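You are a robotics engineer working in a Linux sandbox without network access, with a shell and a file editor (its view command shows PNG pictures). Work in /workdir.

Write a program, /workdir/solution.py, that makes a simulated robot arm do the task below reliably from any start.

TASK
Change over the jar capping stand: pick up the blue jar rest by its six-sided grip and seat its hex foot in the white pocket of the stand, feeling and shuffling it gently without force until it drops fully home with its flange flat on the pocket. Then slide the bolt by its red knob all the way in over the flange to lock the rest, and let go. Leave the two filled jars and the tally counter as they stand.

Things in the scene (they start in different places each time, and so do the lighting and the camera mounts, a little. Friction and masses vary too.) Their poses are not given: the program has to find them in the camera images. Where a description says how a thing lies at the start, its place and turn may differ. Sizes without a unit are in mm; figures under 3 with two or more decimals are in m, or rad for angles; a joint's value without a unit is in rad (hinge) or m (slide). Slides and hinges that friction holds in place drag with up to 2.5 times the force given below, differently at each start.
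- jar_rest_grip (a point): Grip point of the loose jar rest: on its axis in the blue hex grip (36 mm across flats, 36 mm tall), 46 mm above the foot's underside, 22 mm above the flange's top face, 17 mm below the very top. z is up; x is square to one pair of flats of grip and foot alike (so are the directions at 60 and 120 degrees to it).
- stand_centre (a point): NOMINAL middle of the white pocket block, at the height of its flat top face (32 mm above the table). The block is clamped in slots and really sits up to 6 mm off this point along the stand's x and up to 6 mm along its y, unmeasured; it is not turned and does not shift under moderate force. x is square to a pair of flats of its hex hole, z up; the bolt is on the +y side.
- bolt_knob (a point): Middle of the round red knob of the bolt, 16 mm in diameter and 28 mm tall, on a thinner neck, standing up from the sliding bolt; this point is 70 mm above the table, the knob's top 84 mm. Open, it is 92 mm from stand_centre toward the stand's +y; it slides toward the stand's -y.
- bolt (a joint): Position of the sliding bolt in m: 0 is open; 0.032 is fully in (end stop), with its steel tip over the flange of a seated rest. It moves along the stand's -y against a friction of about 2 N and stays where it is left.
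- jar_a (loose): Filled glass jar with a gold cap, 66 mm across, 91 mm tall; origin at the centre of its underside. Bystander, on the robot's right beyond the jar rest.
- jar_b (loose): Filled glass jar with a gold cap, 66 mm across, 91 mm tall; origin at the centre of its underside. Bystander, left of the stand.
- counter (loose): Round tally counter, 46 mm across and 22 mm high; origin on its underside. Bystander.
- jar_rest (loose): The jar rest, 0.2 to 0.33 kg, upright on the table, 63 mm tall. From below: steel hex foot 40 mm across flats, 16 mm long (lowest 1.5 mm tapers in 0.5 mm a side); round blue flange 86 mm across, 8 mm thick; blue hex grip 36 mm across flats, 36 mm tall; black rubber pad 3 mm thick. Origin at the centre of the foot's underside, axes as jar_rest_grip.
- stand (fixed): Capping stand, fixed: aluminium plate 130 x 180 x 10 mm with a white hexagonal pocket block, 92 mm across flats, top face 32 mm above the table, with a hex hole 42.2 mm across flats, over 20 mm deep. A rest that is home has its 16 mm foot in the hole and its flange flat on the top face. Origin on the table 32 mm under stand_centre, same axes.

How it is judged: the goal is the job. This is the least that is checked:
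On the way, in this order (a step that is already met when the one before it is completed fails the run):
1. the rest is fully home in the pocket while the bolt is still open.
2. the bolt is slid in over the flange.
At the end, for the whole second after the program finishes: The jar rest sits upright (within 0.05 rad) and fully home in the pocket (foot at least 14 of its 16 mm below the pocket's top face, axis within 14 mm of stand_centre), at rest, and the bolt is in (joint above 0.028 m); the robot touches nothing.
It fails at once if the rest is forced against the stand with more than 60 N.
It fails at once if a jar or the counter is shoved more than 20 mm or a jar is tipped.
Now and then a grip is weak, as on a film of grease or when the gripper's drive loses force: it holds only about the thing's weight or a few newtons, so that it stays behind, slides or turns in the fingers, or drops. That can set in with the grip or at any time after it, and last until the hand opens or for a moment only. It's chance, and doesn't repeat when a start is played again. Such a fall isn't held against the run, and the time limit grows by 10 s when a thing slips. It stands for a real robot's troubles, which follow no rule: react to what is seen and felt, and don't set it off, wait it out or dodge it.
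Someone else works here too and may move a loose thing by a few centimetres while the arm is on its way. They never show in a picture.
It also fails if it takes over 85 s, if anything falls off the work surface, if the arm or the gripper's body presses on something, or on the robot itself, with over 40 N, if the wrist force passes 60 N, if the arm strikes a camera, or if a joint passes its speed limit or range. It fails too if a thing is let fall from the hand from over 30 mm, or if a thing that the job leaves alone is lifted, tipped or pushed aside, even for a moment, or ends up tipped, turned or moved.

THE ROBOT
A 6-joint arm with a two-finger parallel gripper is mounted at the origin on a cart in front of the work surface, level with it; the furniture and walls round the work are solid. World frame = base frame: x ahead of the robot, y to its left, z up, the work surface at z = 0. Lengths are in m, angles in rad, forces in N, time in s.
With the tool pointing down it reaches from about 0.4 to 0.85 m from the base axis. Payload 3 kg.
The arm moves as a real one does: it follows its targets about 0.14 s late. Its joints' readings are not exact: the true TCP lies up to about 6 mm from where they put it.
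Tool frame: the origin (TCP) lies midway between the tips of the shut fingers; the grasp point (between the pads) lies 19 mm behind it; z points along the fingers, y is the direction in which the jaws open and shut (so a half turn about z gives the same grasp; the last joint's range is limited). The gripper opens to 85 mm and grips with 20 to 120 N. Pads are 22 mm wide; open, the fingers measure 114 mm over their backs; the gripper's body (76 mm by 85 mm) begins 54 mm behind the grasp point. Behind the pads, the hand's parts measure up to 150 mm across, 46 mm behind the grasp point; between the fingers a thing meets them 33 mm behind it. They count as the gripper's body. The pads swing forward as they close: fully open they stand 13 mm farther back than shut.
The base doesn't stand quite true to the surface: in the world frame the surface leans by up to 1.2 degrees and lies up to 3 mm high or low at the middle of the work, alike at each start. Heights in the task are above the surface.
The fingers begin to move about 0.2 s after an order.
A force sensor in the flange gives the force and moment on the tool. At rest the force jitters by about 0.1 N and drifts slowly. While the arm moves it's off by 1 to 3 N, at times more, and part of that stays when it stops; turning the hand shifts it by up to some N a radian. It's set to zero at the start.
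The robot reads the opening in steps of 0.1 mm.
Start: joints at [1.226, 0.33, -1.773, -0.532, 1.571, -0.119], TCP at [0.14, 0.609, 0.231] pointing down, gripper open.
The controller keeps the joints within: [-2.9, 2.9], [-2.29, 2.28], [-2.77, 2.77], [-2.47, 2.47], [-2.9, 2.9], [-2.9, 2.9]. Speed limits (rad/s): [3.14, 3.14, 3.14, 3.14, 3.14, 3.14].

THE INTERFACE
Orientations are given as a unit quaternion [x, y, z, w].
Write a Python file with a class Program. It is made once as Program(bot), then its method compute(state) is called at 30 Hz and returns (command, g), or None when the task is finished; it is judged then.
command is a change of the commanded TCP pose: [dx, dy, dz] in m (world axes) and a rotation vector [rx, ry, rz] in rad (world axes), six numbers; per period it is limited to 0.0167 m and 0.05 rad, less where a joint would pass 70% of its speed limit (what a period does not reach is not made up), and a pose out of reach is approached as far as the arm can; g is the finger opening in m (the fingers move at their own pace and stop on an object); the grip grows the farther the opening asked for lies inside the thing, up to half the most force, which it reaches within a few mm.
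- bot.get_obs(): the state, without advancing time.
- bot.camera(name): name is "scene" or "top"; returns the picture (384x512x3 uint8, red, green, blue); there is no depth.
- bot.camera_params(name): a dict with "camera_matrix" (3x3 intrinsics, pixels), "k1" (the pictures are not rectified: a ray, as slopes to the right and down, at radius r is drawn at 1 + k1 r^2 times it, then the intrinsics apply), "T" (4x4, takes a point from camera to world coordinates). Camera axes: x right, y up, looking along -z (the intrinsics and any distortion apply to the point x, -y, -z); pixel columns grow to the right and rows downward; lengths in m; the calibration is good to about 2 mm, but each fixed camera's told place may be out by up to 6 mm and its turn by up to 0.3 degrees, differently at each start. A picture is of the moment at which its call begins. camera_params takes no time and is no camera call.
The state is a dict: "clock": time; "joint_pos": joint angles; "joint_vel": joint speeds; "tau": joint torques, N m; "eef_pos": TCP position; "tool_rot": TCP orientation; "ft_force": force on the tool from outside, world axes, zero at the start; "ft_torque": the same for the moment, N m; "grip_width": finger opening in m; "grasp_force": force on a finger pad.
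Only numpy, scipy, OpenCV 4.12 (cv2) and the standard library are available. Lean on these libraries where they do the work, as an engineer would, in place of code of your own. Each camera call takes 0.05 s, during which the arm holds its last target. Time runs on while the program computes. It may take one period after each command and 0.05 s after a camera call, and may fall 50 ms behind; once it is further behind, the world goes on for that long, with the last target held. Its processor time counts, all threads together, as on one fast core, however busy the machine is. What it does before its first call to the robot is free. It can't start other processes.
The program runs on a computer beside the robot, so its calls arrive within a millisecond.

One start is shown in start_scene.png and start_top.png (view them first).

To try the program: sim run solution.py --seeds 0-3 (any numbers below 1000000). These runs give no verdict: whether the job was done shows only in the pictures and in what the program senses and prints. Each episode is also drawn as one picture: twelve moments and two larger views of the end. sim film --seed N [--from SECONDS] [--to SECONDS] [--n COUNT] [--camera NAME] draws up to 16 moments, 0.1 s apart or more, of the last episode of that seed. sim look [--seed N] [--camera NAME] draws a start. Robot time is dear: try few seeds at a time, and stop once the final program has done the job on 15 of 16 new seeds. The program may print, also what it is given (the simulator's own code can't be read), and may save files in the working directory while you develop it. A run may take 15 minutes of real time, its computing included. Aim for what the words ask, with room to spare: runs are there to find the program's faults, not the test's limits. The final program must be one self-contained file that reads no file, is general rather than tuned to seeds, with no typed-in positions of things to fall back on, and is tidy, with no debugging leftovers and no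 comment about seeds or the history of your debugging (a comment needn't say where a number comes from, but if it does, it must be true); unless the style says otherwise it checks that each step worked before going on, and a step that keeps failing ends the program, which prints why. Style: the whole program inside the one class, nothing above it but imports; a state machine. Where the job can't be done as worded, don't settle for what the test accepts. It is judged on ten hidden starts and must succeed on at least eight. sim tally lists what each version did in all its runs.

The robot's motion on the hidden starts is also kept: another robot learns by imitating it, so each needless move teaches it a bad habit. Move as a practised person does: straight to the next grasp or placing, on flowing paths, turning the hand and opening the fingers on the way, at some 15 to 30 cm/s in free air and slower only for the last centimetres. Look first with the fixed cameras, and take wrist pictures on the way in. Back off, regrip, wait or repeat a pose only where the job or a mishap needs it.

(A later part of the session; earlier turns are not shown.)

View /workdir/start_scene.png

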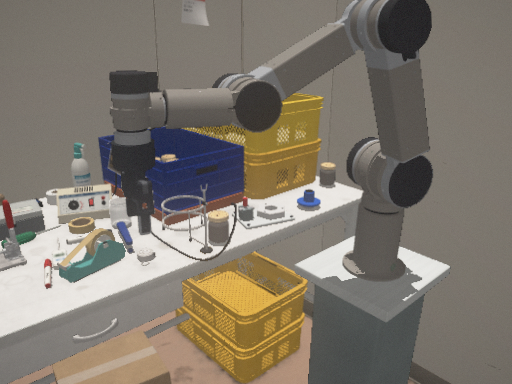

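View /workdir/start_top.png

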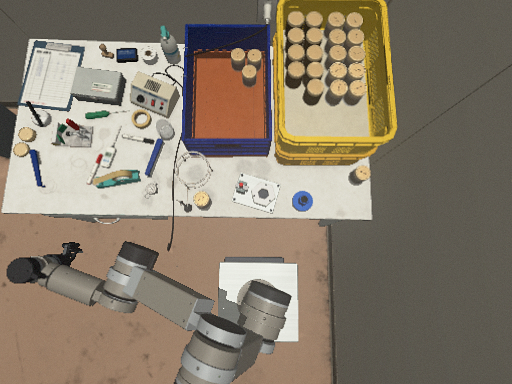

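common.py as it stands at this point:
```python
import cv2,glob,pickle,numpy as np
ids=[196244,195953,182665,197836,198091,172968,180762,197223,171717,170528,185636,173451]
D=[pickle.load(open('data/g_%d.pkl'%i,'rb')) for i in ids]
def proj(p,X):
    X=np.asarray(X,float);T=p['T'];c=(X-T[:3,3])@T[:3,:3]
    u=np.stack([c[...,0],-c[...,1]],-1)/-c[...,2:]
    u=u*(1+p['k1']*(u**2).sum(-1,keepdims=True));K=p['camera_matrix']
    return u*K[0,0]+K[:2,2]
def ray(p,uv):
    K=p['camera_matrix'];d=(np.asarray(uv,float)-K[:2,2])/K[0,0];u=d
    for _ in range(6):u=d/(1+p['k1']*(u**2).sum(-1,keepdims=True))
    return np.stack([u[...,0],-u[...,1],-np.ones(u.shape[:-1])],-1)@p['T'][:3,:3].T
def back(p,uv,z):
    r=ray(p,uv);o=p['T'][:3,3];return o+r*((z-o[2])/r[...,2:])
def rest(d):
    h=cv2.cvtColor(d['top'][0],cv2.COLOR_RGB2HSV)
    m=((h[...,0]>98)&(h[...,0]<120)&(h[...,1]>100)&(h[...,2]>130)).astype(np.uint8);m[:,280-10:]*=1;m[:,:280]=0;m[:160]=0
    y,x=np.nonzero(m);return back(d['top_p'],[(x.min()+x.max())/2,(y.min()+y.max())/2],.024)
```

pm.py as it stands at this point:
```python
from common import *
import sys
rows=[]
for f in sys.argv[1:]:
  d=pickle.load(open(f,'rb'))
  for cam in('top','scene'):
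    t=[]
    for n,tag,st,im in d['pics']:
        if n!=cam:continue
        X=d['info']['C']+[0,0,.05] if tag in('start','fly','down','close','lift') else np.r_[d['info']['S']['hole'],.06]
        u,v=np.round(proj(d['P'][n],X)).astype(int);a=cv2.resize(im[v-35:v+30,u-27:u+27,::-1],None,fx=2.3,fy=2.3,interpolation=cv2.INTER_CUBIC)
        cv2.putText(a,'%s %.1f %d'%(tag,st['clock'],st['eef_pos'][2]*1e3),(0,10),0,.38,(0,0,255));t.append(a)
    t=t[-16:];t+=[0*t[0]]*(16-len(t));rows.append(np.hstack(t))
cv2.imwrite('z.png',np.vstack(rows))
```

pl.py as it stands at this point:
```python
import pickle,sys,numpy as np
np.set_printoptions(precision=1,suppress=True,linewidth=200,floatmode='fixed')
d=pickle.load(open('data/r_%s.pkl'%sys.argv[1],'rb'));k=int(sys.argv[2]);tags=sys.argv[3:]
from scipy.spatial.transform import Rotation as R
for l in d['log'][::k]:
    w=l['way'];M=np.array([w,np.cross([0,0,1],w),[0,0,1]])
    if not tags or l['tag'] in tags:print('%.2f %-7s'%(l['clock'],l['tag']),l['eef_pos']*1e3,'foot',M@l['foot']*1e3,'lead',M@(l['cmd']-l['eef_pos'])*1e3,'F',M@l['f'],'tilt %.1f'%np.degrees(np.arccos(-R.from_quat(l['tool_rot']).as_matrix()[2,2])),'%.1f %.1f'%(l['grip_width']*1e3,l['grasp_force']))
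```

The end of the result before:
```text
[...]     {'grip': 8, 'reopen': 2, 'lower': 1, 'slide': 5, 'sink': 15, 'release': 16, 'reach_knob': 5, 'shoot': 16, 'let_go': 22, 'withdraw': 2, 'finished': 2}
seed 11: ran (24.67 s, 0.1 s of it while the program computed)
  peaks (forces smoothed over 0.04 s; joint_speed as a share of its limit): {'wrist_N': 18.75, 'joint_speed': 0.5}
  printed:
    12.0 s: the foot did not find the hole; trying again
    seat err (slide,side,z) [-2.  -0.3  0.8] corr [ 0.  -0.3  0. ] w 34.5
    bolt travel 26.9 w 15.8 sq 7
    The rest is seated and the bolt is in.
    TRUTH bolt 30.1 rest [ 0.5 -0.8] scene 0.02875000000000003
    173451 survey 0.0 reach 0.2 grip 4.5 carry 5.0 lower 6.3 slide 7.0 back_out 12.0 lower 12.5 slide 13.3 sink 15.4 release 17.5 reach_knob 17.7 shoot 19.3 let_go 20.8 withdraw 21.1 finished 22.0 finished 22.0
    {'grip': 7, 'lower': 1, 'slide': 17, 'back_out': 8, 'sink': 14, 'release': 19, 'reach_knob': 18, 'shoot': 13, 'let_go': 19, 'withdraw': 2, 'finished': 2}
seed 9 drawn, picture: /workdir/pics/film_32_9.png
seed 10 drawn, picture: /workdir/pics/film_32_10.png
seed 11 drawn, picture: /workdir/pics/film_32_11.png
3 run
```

```bash
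cd /workdir; cat > pm.py <<'E'
from common import *
import sys
rows=[]
for k in sys.argv[1:]:
    d=pickle.load(open('data/r_%s.pkl'%k,'rb'));t=[]
    for n,tag,st,im in d['pics']:
        if tag in('reach','survey','withdraw','finished'):continue
        u,v=np.round(proj(d['P'][n],d['info']['hole']+[0,-.02,.01])).astype(int);a=cv2.resize(im[v-28:v+28,u-32:u+32,::-1],None,fx=5,fy=5,interpolation=cv2.INTER_CUBIC)
        cv2.putText(a,'%s %s %.1f'%(k,tag,st['clock']),(0,14),0,.5,(0,0,255));t.append(a)
    t=t[:6];t+=[0*t[0]]*(6-len(t));rows.append(np.hstack(t))
cv2.imwrite('z.png',np.vstack(rows))
E
python3 pm.py 197223 170528; python3 pl.py 170528 6 lower slide back_out sink release| cut -c1-14,35-170;  python3 pl.py 173451 6 slide | cut -c1-14,35-170; python3 pl.py 180762 2 grip
```

View /workdir/z.png

```text
7.05 lower   [oot [-16.1   1.1  21.5] lead [ 2.7 -6.9 -0.4] F [ 0.2 -0.0 -0.0] tilt 6.4 34.7 60.2
7.25 lower   [oot [-14.3  -4.9  20.9] lead [ 3.4  2.6 -6.2] F [ 0.3  0.4 -0.4] tilt 7.0 34.7 60.2
7.45 lower   [oot [-12.3  -3.8  15.5] lead [ 3.0  3.3 -7.6] F [ 0.7 -0.4  3.7] tilt 7.2 38.9 0.0
7.65 lower   [oot [-9.8 -1.4  8.7] lead [ 0.8  1.3 -3.8] F [ 0.4 -0.1  3.4] tilt 7.1 39.0 0.0
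7.85 slide   [oot [-9.6 -0.9  5.9] lead [ 0.5  0.8 -2.1] F [ 2.7  1.4 12.0] tilt 7.1 34.2 60.6
8.05 slide   [oot [-9.9 -1.3  5.7] lead [ 0.8  1.5 -1.0] F [ 6.1  3.3 19.4] tilt 7.2 34.2 61.2
8.25 slide   [oot [-9.7 -1.1  5.6] lead [0.6 1.8 0.4] F [ 3.9  2.1 23.7] tilt 7.2 34.2 61.7
8.45 slide   [oot [-9.6 -0.7  5.9] lead [0.5 1.5 1.1] F [ 1.4 -0.3 13.4] tilt 7.2 34.2 60.2
8.65 slide   [oot [-8.9 -0.0  6.1] lead [-0.1  0.9  0.7] F [ 0.7 -1.8  6.0] tilt 7.1 34.2 59.6
8.85 slide   [oot [-8.5  0.4  6.4] lead [-0.5  0.4 -0.3] F [ 0.7 -1.2  1.8] tilt 7.0 34.2 59.8
9.05 slide   [oot [-8.5  0.4  6.4] lead [-0.5  0.4 -1.3] F [ 0.6 -1.3  1.4] tilt 7.0 34.2 59.8
9.25 slide   [oot [-8.5  0.4  6.4] lead [-0.5  0.3 -2.3] F [ 0.7 -1.2  1.6] tilt 7.0 34.2 59.8
9.45 slide   [oot [-8.9 -0.1  5.9] lead [-0.1  0.8 -2.4] F [ 4.3  0.7 11.2] tilt 7.1 34.2 61.2
9.65 slide   [oot [-9.1 -0.3  5.8] lead [ 0.0  1.1 -1.2] F [ 6.1  2.4 18.6] tilt 7.2 34.2 61.8
9.85 slide   [oot [-9.1 -0.3  5.8] lead [0.0 1.5 0.0] F [ 6.0  2.5 18.8] tilt 7.2 34.2 61.8
10.05 slide   foot [-9.2 -0.4  6.1] lead [0.1 1.8 0.5] F [2.0 1.3 7.8] tilt 7.2 34.2 60.3
10.25 slide   foot [-8.4  0.5  6.2] lead [-0.7  0.9 -0.1] F [ 0.4 -1.7  4.7] tilt 7.1 34.2 60.1
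10.45 slide   foot [-8.2  0.6  6.3] lead [-0.8  0.8 -0.8] F [ 0.3 -1.5  3.4] tilt 7.1 34.2 60.1
10.65 slide   foot [-8.8  1.1  6.3] lead [-0.2  0.2 -1.4] F [ 1.5 -1.8  4.7] tilt 7.1 34.2 60.2
10.85 slide   foot [-9.0  1.2  6.3] lead [-0.1 -0.1 -1.8] F [ 1.6 -1.9  5.5] tilt 7.1 34.2 60.3
11.05 slide   foot [-9.0  1.1  6.0] lead [-0.0 -0.2 -1.7] F [ 2.8 -2.2 11.7] tilt 7.1 34.2 61.1
11.25 slide   foot [-9.1  1.1  5.9] lead [ 0.0 -0.3 -1.4] F [ 3.6 -1.8 16.0] tilt 7.1 34.2 61.5
11.45 slide   foot [-9.1  1.1  5.9] lead [ 0.0 -0.5 -0.2] F [ 3.5 -1.8 16.2] tilt 7.1 34.2 61.5
11.65 slide   foot [-9.1  1.1  5.9] lead [ 0.0 -0.7  1.0] F [ 3.6 -1.8 16.2] tilt 7.1 34.2 61.5
11.85 slide   foot [-8.8  1.4  6.0] lead [-0.2 -1.2  1.3] F [ 0.2 -3.0 11.5] tilt 7.0 34.2 60.9
12.05 slide   foot [-8.7  1.5  6.0] lead [-0.3 -1.9  1.3] F [-0.9 -3.4 11.6] tilt 7.0 34.2 61.0
12.25 slide   foot [-8.6  1.6  5.9] lead [-0.4 -2.6  1.4] F [-1.7 -4.3 14.8] tilt 7.0 34.2 61.3
12.45 slide   foot [-8.6  1.6  5.9] lead [-0.3 -3.5  2.4] F [-1.2 -4.1 16.3] tilt 6.9 34.2 61.4
12.65 slide   foot [-8.6  1.5  6.0] lead [-0.2 -3.9  2.3] F [-0.6 -3.2 12.3] tilt 6.8 34.2 61.0
12.85 back_out foot [-8.8  1.4  6.0] lead [-0.1 -4.0  6.3] F [ 1.3 -1.7 12.7] tilt 6.8 34.2 61.0
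13.05 back_out foot [-8.8  1.4 10.0] lead [ 0.0 -3.9  4.0] F [ 0.3 -0.2 -0.1] tilt 6.7 34.2 60.0
13.30 lower   foot [ 3.5 -2.4 12.9] lead [-2.0 -0.6 -0.5] F [-0.2  0.2 -0.3] tilt 7.0 34.2 60.0
13.50 lower   foot [ 1.4 -4.8 14.7] lead [-7.4  3.3 -5.0] F [ 0.2 -0.7  0.3] tilt 7.2 34.2 60.0
13.70 lower   foot [-5.2 -2.3 10.2] lead [-5.5  2.0 -3.6] F [-0.3 -0.2  0.0] tilt 7.0 34.2 60.0
13.90 lower   foot [-10.2  -0.8   6.9] lead [-1.8  0.8 -2.9] F [ 0.2  0.0 -0.0] tilt 7.0 34.2 60.0
14.10 slide   foot [-12.2  -1.4   5.9] lead [ 0.2  1.3 -1.6] F [ 5.7  2.2 18.1] tilt 7.1 34.2 62.2
14.30 slide   foot [-12.4  -1.4   5.9] lead [ 0.3  1.6 -0.4] F [ 6.1  1.7 19.3] tilt 7.1 34.2 62.2
14.50 slide   foot [-12.5  -1.4   5.9] lead [0.4 1.6 0.8] F [ 6.7  1.3 19.2] tilt 7.1 34.2 62.3
14.70 slide   foot [-12.6  -1.2   6.3] lead [0.5 1.4 0.8] F [ 0.5 -0.4  8.2] tilt 7.1 34.2 60.9
14.90 slide   foot [-12.3  -0.6   6.6] lead [0.3 0.9 0.1] F [ 0.2 -0.6  2.4] tilt 7.0 34.2 60.2
15.10 slide   foot [-12.4  -0.5   6.9] lead [ 0.4  0.8 -1.3] F [0.3 0.1 0.3] tilt 7.0 34.2 60.0
15.30 slide   foot [-12.4  -0.5   6.9] lead [ 0.4  0.8 -2.4] F [0.3 0.1 0.5] tilt 7.0 34.2 60.0
15.50 slide   foot [-12.8  -0.9   6.9] lead [ 0.8  1.2 -3.6] F [0.2 0.3 0.4] tilt 7.1 34.2 60.0
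15.70 slide   foot [-13.2  -1.4   6.0] lead [ 1.1  1.6 -2.6] F [ 4.4  1.5 18.2] tilt 7.2 34.2 62.2
15.90 slide   foot [-13.3  -1.4   6.0] lead [ 1.1  1.7 -1.3] F [ 5.0  1.5 19.2] tilt 7.2 34.2 62.2
16.10 slide   foot [-13.3  -1.4   6.0] lead [ 1.1  1.8 -0.1] F [ 5.2  1.5 19.2] tilt 7.2 34.2 62.2
16.30 slide   foot [-13.2  -1.2   6.3] lead [ 1.1  1.7 -0.1] F [0.1 0.1 9.2] tilt 7.2 34.2 60.9
16.50 slide   foot [-12.7  -0.8   6.5] lead [ 0.7  1.3 -0.4] F [-0.4 -0.9  5.0] tilt 7.1 34.2 60.5
16.70 slide   foot [-12.3  -0.3   6.4] lead [ 0.2  0.9 -1.1] F [-0.6 -0.8  4.7] tilt 7.0 34.2 60.6
16.90 slide   foot [-12.1  -0.2   6.3] lead [ 0.1  0.7 -1.0] F [-1.5 -1.6  9.0] tilt 7.0 34.2 61.0
17.10 slide   foot [-12.1  -0.2   6.3] lead [ 0.1  0.5 -1.0] F [-1.2 -1.6  9.5] tilt 7.0 34.2 61.0
17.30 slide   foot [-12.1  -0.2   6.3] lead [ 0.1  0.4 -1.0] F [-1.4 -1.6  9.4] tilt 7.0 34.2 61.0
17.50 slide   foot [-12.1  -0.2   6.3] lead [ 0.1  0.3 -1.0] F [-1.5 -1.7  9.4] tilt 7.0 34.2 61.0
17.70 slide   foot [-12.1  -0.2   6.3] lead [ 0.1  0.2 -1.0] F [-1.3 -1.7  9.5] tilt 7.0 34.2 61.0
17.90 slide   foot [-12.1  -0.2   6.3] lead [ 0.1  0.0 -1.0] F [-1.2 -1.6  9.5] tilt 7.0 34.2 61.0
18.10 slide   foot [-12.1  -0.2   6.3] lead [ 0.1 -0.1 -1.0] F [-1.3 -1.6  9.4] tilt 7.0 34.2 61.0
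18.30 slide   foot [-12.1  -0.2   6.3] lead [ 0.1 -0.2 -1.0] F [-1.4 -1.6  9.5] tilt 7.0 34.2 61.0
18.50 slide   foot [-12.1  -0.2   6.3] lead [ 0.1 -0.3 -1.0] F [-1.3 -1.7  9.5] tilt 7.0 34.2 61.0
18.70 slide   foot [-12.1  -0.2   6.3] lead [ 0.1 -0.4 -1.0] F [-1.2 -1.7  9.3] tilt 7.0 34.2 61.0
18.90 slide   foot [-12.1  -0.2   6.3] lead [ 0.1 -0.6 -1.0] F [-1.3 -1.8  9.4] tilt 7.0 34.2 61.0
24.51 lower   foot [-9.7 -3.1 24.7] lead [ 0.6  1.9 -7.6] F [-0.2  0.3 -0.1] tilt 6.9 34.3 60.2
24.71 lower   foot [-8.8 -1.8 16.9] lead [-0.2  1.5 -7.8] F [ 0.5 -0.2  0.4] tilt 7.0 34.3 60.2
24.91 lower   foot [-8.3 -1.0  9.3] lead [-0.7  1.0 -3.7] F [ 0.3  0.0 -0.3] tilt 7.0 34.3 60.2
25.11 slide   foot [-8.2 -0.9  5.7] lead [-0.8  0.9 -2.1] F [0.2 0.4 0.5] tilt 7.0 34.3 60.2
25.31 slide   foot [-8.2 -0.8  4.0] lead [ 0.5  0.8 -1.5] F [-0.3 -0.0  0.6] tilt 7.0 34.3 60.2
25.51 slide   foot [-7.6 -0.2  2.9] lead [ 1.4  0.1 -1.5] F [-0.8 -0.0  0.5] tilt 7.0 34.3 60.1
25.71 slide   foot [-7.5  0.1  2.3] lead [ 2.7 -0.2 -1.7] F [-1.3 -1.6  6.4] tilt 7.1 34.3 60.8
25.91 slide   foot [-6.4  0.0  2.2] lead [ 3.1 -0.2 -1.5] F [-2.8 -0.1 10.2] tilt 7.2 34.3 61.2
26.11 slide   foot [-4.9 -0.0  2.0] lead [ 3.3 -0.1 -1.3] F [-3.0 -0.4 12.8] tilt 7.2 34.3 61.5
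26.31 slide   foot [-3.5  0.0  1.8] lead [ 3.5 -0.2 -1.2] F [-3.7 -0.8 15.4] tilt 7.2 34.3 61.7
26.51 slide   foot [-2.0  0.1  1.5] lead [ 3.6 -0.3  0.1] F [-4.7 -2.6 16.5] tilt 7.2 34.3 61.4
26.71 slide   foot [0.1 0.1 0.8] lead [ 3.2 -0.8  1.4] F [-4.3 -2.8 17.2] tilt 7.1 34.3 62.0
26.91 slide   foot [ 2.0 -0.1  1.1] lead [ 2.8 -0.7  1.8] F [-1.3 -0.3  8.9] tilt 7.1 34.3 61.0
27.11 slide   foot [ 4.5 -0.0  1.4] lead [ 1.8 -0.7  0.4] F [-1.1 -0.1  0.7] tilt 7.0 34.3 60.1
27.31 slide   foot [ 5.8 -0.3  1.5] lead [ 0.5 -0.5 -0.7] F [-9.0  0.9  1.9] tilt 7.0 34.3 60.3
27.51 slide   foot [ 5.9 -0.3  1.5] lead [-1.2 -0.5 -1.6] F [-10.1   0.7   2.2] tilt 7.0 34.3 60.3
27.71 slide   foot [ 5.8 -0.4  1.5] lead [-2.7 -0.4 -2.5] F [-9.6  1.0  1.6] tilt 7.0 34.3 60.2
27.91 slide   foot [ 5.8 -0.2  0.5] lead [-4.3 -0.5 -2.1] F [-11.5  -0.2   4.3] tilt 7.0 34.3 60.6
28.11 slide   foot [ 5.6 -0.2 -0.6] lead [-5.7 -0.5 -1.6] F [-10.1   0.3   4.0] tilt 7.0 34.3 60.6
28.31 slide   foot [ 5.1 -0.0 -1.7] lead [-6.2 -0.6 -1.2] F [-3.3 -0.3  1.9] tilt 6.9 34.2 60.5
28.51 slide   foot [ 2.8 -0.6 -3.0] lead [-2.4 -0.1 -0.9] F [3.5 0.5 1.4] tilt 6.9 34.2 60.7
28.71 sink    foot [ 2.7 -1.0 -4.1] lead [-1.4  0.2 -1.1] F [5.8 0.2 1.7] tilt 6.9 34.2 60.8
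28.91 sink    foot [ 2.6 -1.8 -4.3] lead [-0.9  1.1 -2.5] F [ 7.8  2.6 -1.3] tilt 6.6 34.2 60.7
29.11 sink    foot [ 3.1 -0.4 -8.0] lead [-0.7  0.2 -0.1] F [-0.0 -0.6  0.2] tilt 5.5 34.2 60.7
29.31 sink    foot [ 3.4 -0.1 -9.2] lead [-1.1 -0.1 -0.5] F [-0.1 -0.1  0.1] tilt 4.0 34.2 60.7
29.51 sink    foot [ 3.2 -0.4 -9.9] lead [-0.8  0.2 -1.5] F [-0.4  0.4 -0.0] tilt 2.5 34.2 60.7
29.71 sink    foot [  3.2  -0.5 -11.1] lead [-0.5  0.2 -1.8] F [-0.2  0.2  0.2] tilt 1.2 34.2 60.7
29.91 sink    foot [  3.2  -0.5 -12.6] lead [-0.2  0.3 -1.7] F [-0.1  0.2 -0.1] tilt 0.3 34.2 60.7
30.11 sink    foot [  3.0  -0.9 -12.7] lead [ 0.2  0.6 -2.4] F [ 0.7 -0.1 -0.2] tilt 0.2 34.2 60.7
30.31 sink    foot [  3.0  -0.9 -12.9] lead [ 0.2  0.6 -3.1] F [ 0.9 -0.2  0.2] tilt 0.2 34.2 60.8
30.51 sink    foot [  2.8  -1.1 -13.8] lead [ 1.0  1.3 -1.9] F [ 6.8  4.1 23.1] tilt 0.2 34.2 63.3
30.71 sink    foot [  2.8  -1.1 -13.8] lead [ 2.4  2.5 -1.1] F [ 7.1  4.6 22.7] tilt 0.2 34.2 63.2
30.91 sink    foot [  2.8  -1.1 -13.8] lead [ 3.8  3.6 -0.1] F [ 6.6  4.3 21.3] tilt 0.2 34.2 62.9
31.11 sink    foot [  4.1   0.1 -13.7] lead [ 2.5  2.3 -0.2] F [-1.9 -1.7  5.5] tilt 0.1 34.2 61.4
31.31 sink    foot [  4.7   0.8 -13.5] lead [ 0.8  0.4 -1.0] F [-7.3 -6.6  3.8] tilt 0.1 34.2 61.3
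31.51 sink    foot [  4.7   0.8 -13.5] lead [-0.6 -1.1 -1.5] F [-7.3 -6.5  3.8] tilt 0.1 34.2 61.3
31.71 sink    foot [  4.0   0.1 -13.2] lead [-0.6 -1.2 -2.5] F [ 0.1  0.2 -0.7] tilt 0.2 34.2 60.8
31.91 sink    foot [  2.8  -1.2 -13.9] lead [-1.0 -0.4  1.7] F [ 7.9  5.8 26.9] tilt 0.2 34.2 63.9
32.16 release foot [  2.7  -1.2 -13.9] lead [-0.8 -0.3  1.7] F [ 9.7  8.0 22.8] tilt 0.1 34.2 63.3
7.20 slide   [oot [-8.7  0.0  4.5] lead [ 0.3 -0.1 -1.5] F [-0.0  0.7  0.5] tilt 7.0 34.5 60.2
7.40 slide   [oot [-8.0 -0.3  3.5] lead [ 1.1  0.3 -1.5] F [-0.2  0.2  0.3] tilt 7.0 34.5 60.2
7.60 slide   [oot [-6.6 -0.7  2.5] lead [ 1.0  0.6 -1.7] F [-1.0  0.4  0.6] tilt 7.0 34.5 60.2
7.80 slide   [oot [-5.7 -1.2  2.0] lead [ 1.6  1.1 -1.7] F [-2.4  1.0  7.7] tilt 7.1 34.5 61.1
8.00 slide   [oot [-4.4 -1.6  1.9] lead [ 1.9  1.4 -1.7] F [-2.6  0.7 10.0] tilt 7.1 34.5 61.2
8.20 slide   [oot [-3.0 -1.8  2.0] lead [ 2.1  1.6 -1.7] F [-3.1 -0.1 10.4] tilt 7.1 34.5 61.3
8.40 slide   [oot [-1.5 -2.0  2.0] lead [ 2.1  1.8 -1.7] F [-3.5  0.5 10.8] tilt 7.2 34.5 61.3
8.60 slide   [oot [-0.1 -2.2  2.0] lead [ 2.2  2.0 -1.7] F [-3.0  0.6 10.7] tilt 7.2 34.5 61.4
8.80 slide   [oot [ 1.0 -2.3  2.0] lead [ 2.5  2.1 -1.7] F [-5.1  0.6 10.6] tilt 7.3 34.5 61.3
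9.00 slide   [oot [ 1.3 -2.3  2.1] lead [ 1.8  2.1 -1.8] F [-8.1  0.3 10.2] tilt 7.4 34.5 61.2
9.20 slide   [oot [ 1.3 -2.3  2.1] lead [ 1.0  2.1 -1.8] F [-8.2  0.5 10.2] tilt 7.4 34.5 61.2
9.40 slide   [oot [ 1.3 -2.3  2.1] lead [ 0.2  2.1 -1.8] F [-8.2  0.5 10.4] tilt 7.4 34.5 61.2
9.60 slide   [oot [ 1.3 -2.3  2.1] lead [-0.5  2.1 -1.8] F [-8.2  0.5 10.3] tilt 7.4 34.5 61.2
9.80 slide   [oot [ 1.3 -2.3  2.1] lead [-1.3  2.1 -1.8] F [-8.1  0.6 10.4] tilt 7.4 34.5 61.2
10.00 slide   foot [ 1.3 -2.3  2.1] lead [-2.0  2.1 -1.8] F [-8.1  0.5 10.3] tilt 7.4 34.5 61.2
10.20 slide   foot [ 1.3 -2.3  2.1] lead [-2.5  2.1 -1.8] F [-8.0  0.2 10.7] tilt 7.4 34.5 61.2
10.40 slide   foot [ 1.2 -2.3  2.1] lead [-2.9  2.1 -1.8] F [-6.9 -0.3 10.6] tilt 7.3 34.5 61.3
10.60 slide   foot [ 1.0 -2.3  2.1] lead [-1.2  2.1 -1.8] F [-2.0 -0.6 10.9] tilt 7.3 34.5 61.4
10.80 slide   foot [ 1.0 -2.3  2.1] lead [ 0.4  2.1 -1.8] F [-2.0 -0.5 10.9] tilt 7.3 34.5 61.4
11.00 slide   foot [ 1.0 -2.3  2.1] lead [ 2.0  2.1 -1.8] F [-2.1 -0.5 11.1] tilt 7.3 34.5 61.4
11.20 slide   foot [ 1.3 -2.3  2.1] lead [ 2.7  2.1 -1.8] F [-7.7  0.1 10.2] tilt 7.4 34.5 61.2
11.40 slide   foot [ 2.6 -2.5  2.1] lead [ 3.0  2.3 -0.8] F [-4.2 -0.2 16.6] tilt 7.3 34.5 61.9
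11.60 slide   foot [ 4.2 -2.8  2.3] lead [ 3.0  2.5 -0.2] F [-3.3  0.0 11.4] tilt 7.3 34.5 61.1
11.80 slide   foot [ 6.0 -2.4  2.4] lead [ 2.8  2.2 -0.3] F [-2.2 -0.3  7.6] tilt 7.3 34.5 61.0
12.00 slide   foot [ 7.7 -1.8  2.6] lead [ 2.1  1.7 -0.8] F [-5.3  0.8  3.1] tilt 7.3 34.5 60.3
13.45 slide   foot [-11.6  -0.4   5.3] lead [-0.4  0.4 -1.9] F [ 0.3 -0.7 -0.4] tilt 7.0 34.5 60.4
13.65 slide   foot [-11.8  -0.2   3.8] lead [ 1.3  0.2 -1.6] F [-0.2  0.1 -0.4] tilt 7.0 34.5 60.4
13.85 slide   foot [-11.7  -0.0   2.6] lead [ 2.8 -0.0 -1.6] F [-0.1  0.2 -0.6] tilt 7.0 34.5 60.4
14.05 slide   foot [-10.6   0.0   1.4] lead [ 3.1 -0.0 -1.6] F [ 0.0 -0.2  0.2] tilt 7.0 34.5 60.4
14.25 slide   foot [-7.9 -0.5  0.5] lead [ 1.9  0.4 -1.6] F [-0.6  0.2  4.2] tilt 7.0 34.5 60.9
14.45 slide   foot [-5.8 -0.8 -0.1] lead [ 1.5  0.7 -1.2] F [-2.0  1.3  8.7] tilt 7.0 34.5 61.4
14.65 slide   foot [-4.1 -0.9 -0.3] lead [ 1.4  0.8 -1.1] F [-1.7  0.5  8.6] tilt 7.0 34.5 61.4
14.85 slide   foot [-2.4 -0.8 -0.4] lead [ 1.3  0.7 -1.0] F [-1.3  0.2  7.3] tilt 7.0 34.5 61.2
15.05 slide   foot [-0.6 -0.5 -0.8] lead [ 0.9  0.4 -1.7] F [-0.9 -0.0  0.6] tilt 7.0 34.5 60.4
15.25 slide   foot [ 0.3 -0.1 -2.2] lead [ 0.0  0.1 -1.2] F [-7.6  0.7  2.2] tilt 7.0 34.5 60.6
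15.45 slide   foot [ 0.3 -0.2 -3.1] lead [-1.5  0.3 -1.1] F [-9.9  2.0  3.7] tilt 7.0 34.5 60.7
4.81 grip    [ 410.9 -226.9   40.6] foot [0.0 0.0 0.0] lead [-0.1  0.4 -2.6] F [-0.0  0.1 -0.1] tilt 0.1 80.0 0.0
4.88 grip    [ 410.7 -226.9   39.4] foot [0.0 0.0 0.0] lead [-0.1  0.3 -1.4] F [ 0.2 -0.4 -0.5] tilt 0.0 80.0 0.0
4.94 grip    [ 410.5 -227.1   38.9] foot [0.0 0.0 0.0] lead [ 0.0 -0.0 -0.9] F [ 0.2 -0.1 -0.1] tilt 0.0 80.0 0.0
5.01 grip    [ 410.5 -227.2   38.7] foot [0.0 0.0 0.0] lead [ 0.1 -0.1 -0.7] F [ 0.1  0.2 -0.2] tilt 0.0 72.1 0.0
5.08 grip    [ 410.5 -227.2   38.6] foot [0.0 0.0 0.0] lead [ 0.1 -0.1 -0.6] F [ 0.2  0.2 -0.2] tilt 0.0 62.6 0.0
5.14 grip    [ 410.5 -227.2   38.6] foot [0.0 0.0 0.0] lead [ 0.1 -0.1 -0.6] F [ 0.1  0.3 -0.2] tilt 0.0 52.9 0.0
5.21 grip    [ 410.5 -227.1   38.6] foot [0.0 0.0 0.0] lead [ 0.0 -0.0 -0.6] F [ 0.9 -0.3  0.8] tilt 0.0 42.6 0.8
9.70 grip    [ 413.7 -232.0   40.5] foot [0.0 0.0 0.0] lead [ 0.3  0.6 -2.5] F [-0.3 -0.4 -0.9] tilt 0.1 80.0 0.0
9.77 grip    [ 413.5 -231.9   39.3] foot [0.0 0.0 0.0] lead [ 0.2  0.4 -1.3] F [-0.1  0.2 -1.1] tilt 0.1 80.0 0.0
9.83 grip    [ 413.5 -231.9   38.8] foot [0.0 0.0 0.0] lead [ 0.1  0.3 -0.8] F [-0.4 -0.1 -0.8] tilt 0.1 80.0 0.0
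9.90 grip    [ 413.4 -231.9   38.7] foot [0.0 0.0 0.0] lead [ 0.1  0.3 -0.7] F [ 0.0 -0.0 -0.9] tilt 0.1 72.1 0.0
9.97 grip    [ 413.4 -231.9   38.6] foot [0.0 0.0 0.0] lead [ 0.1  0.3 -0.6] F [ 0.0 -0.0 -0.8] tilt 0.1 62.6 0.0
10.03 grip    [ 413.3 -231.9   38.6] foot [0.0 0.0 0.0] lead [ 0.0  0.3 -0.6] F [ 0.1 -0.3 -0.9] tilt 0.1 52.9 0.0
10.10 grip    [ 413.4 -231.8   38.6] foot [0.0 0.0 0.0] lead [-0.0  0.4 -0.6] F [ 3.2 -2.8  2.0] tilt 0.1 42.6 2.6
10.17 grip    [ 413.7 -231.8   38.9] foot [-249.4  140.3  -32.0] lead [ 0.2  0.6 -0.9] F [ 0.8 -1.3  7.8] tilt 0.2 34.7 61.2
```

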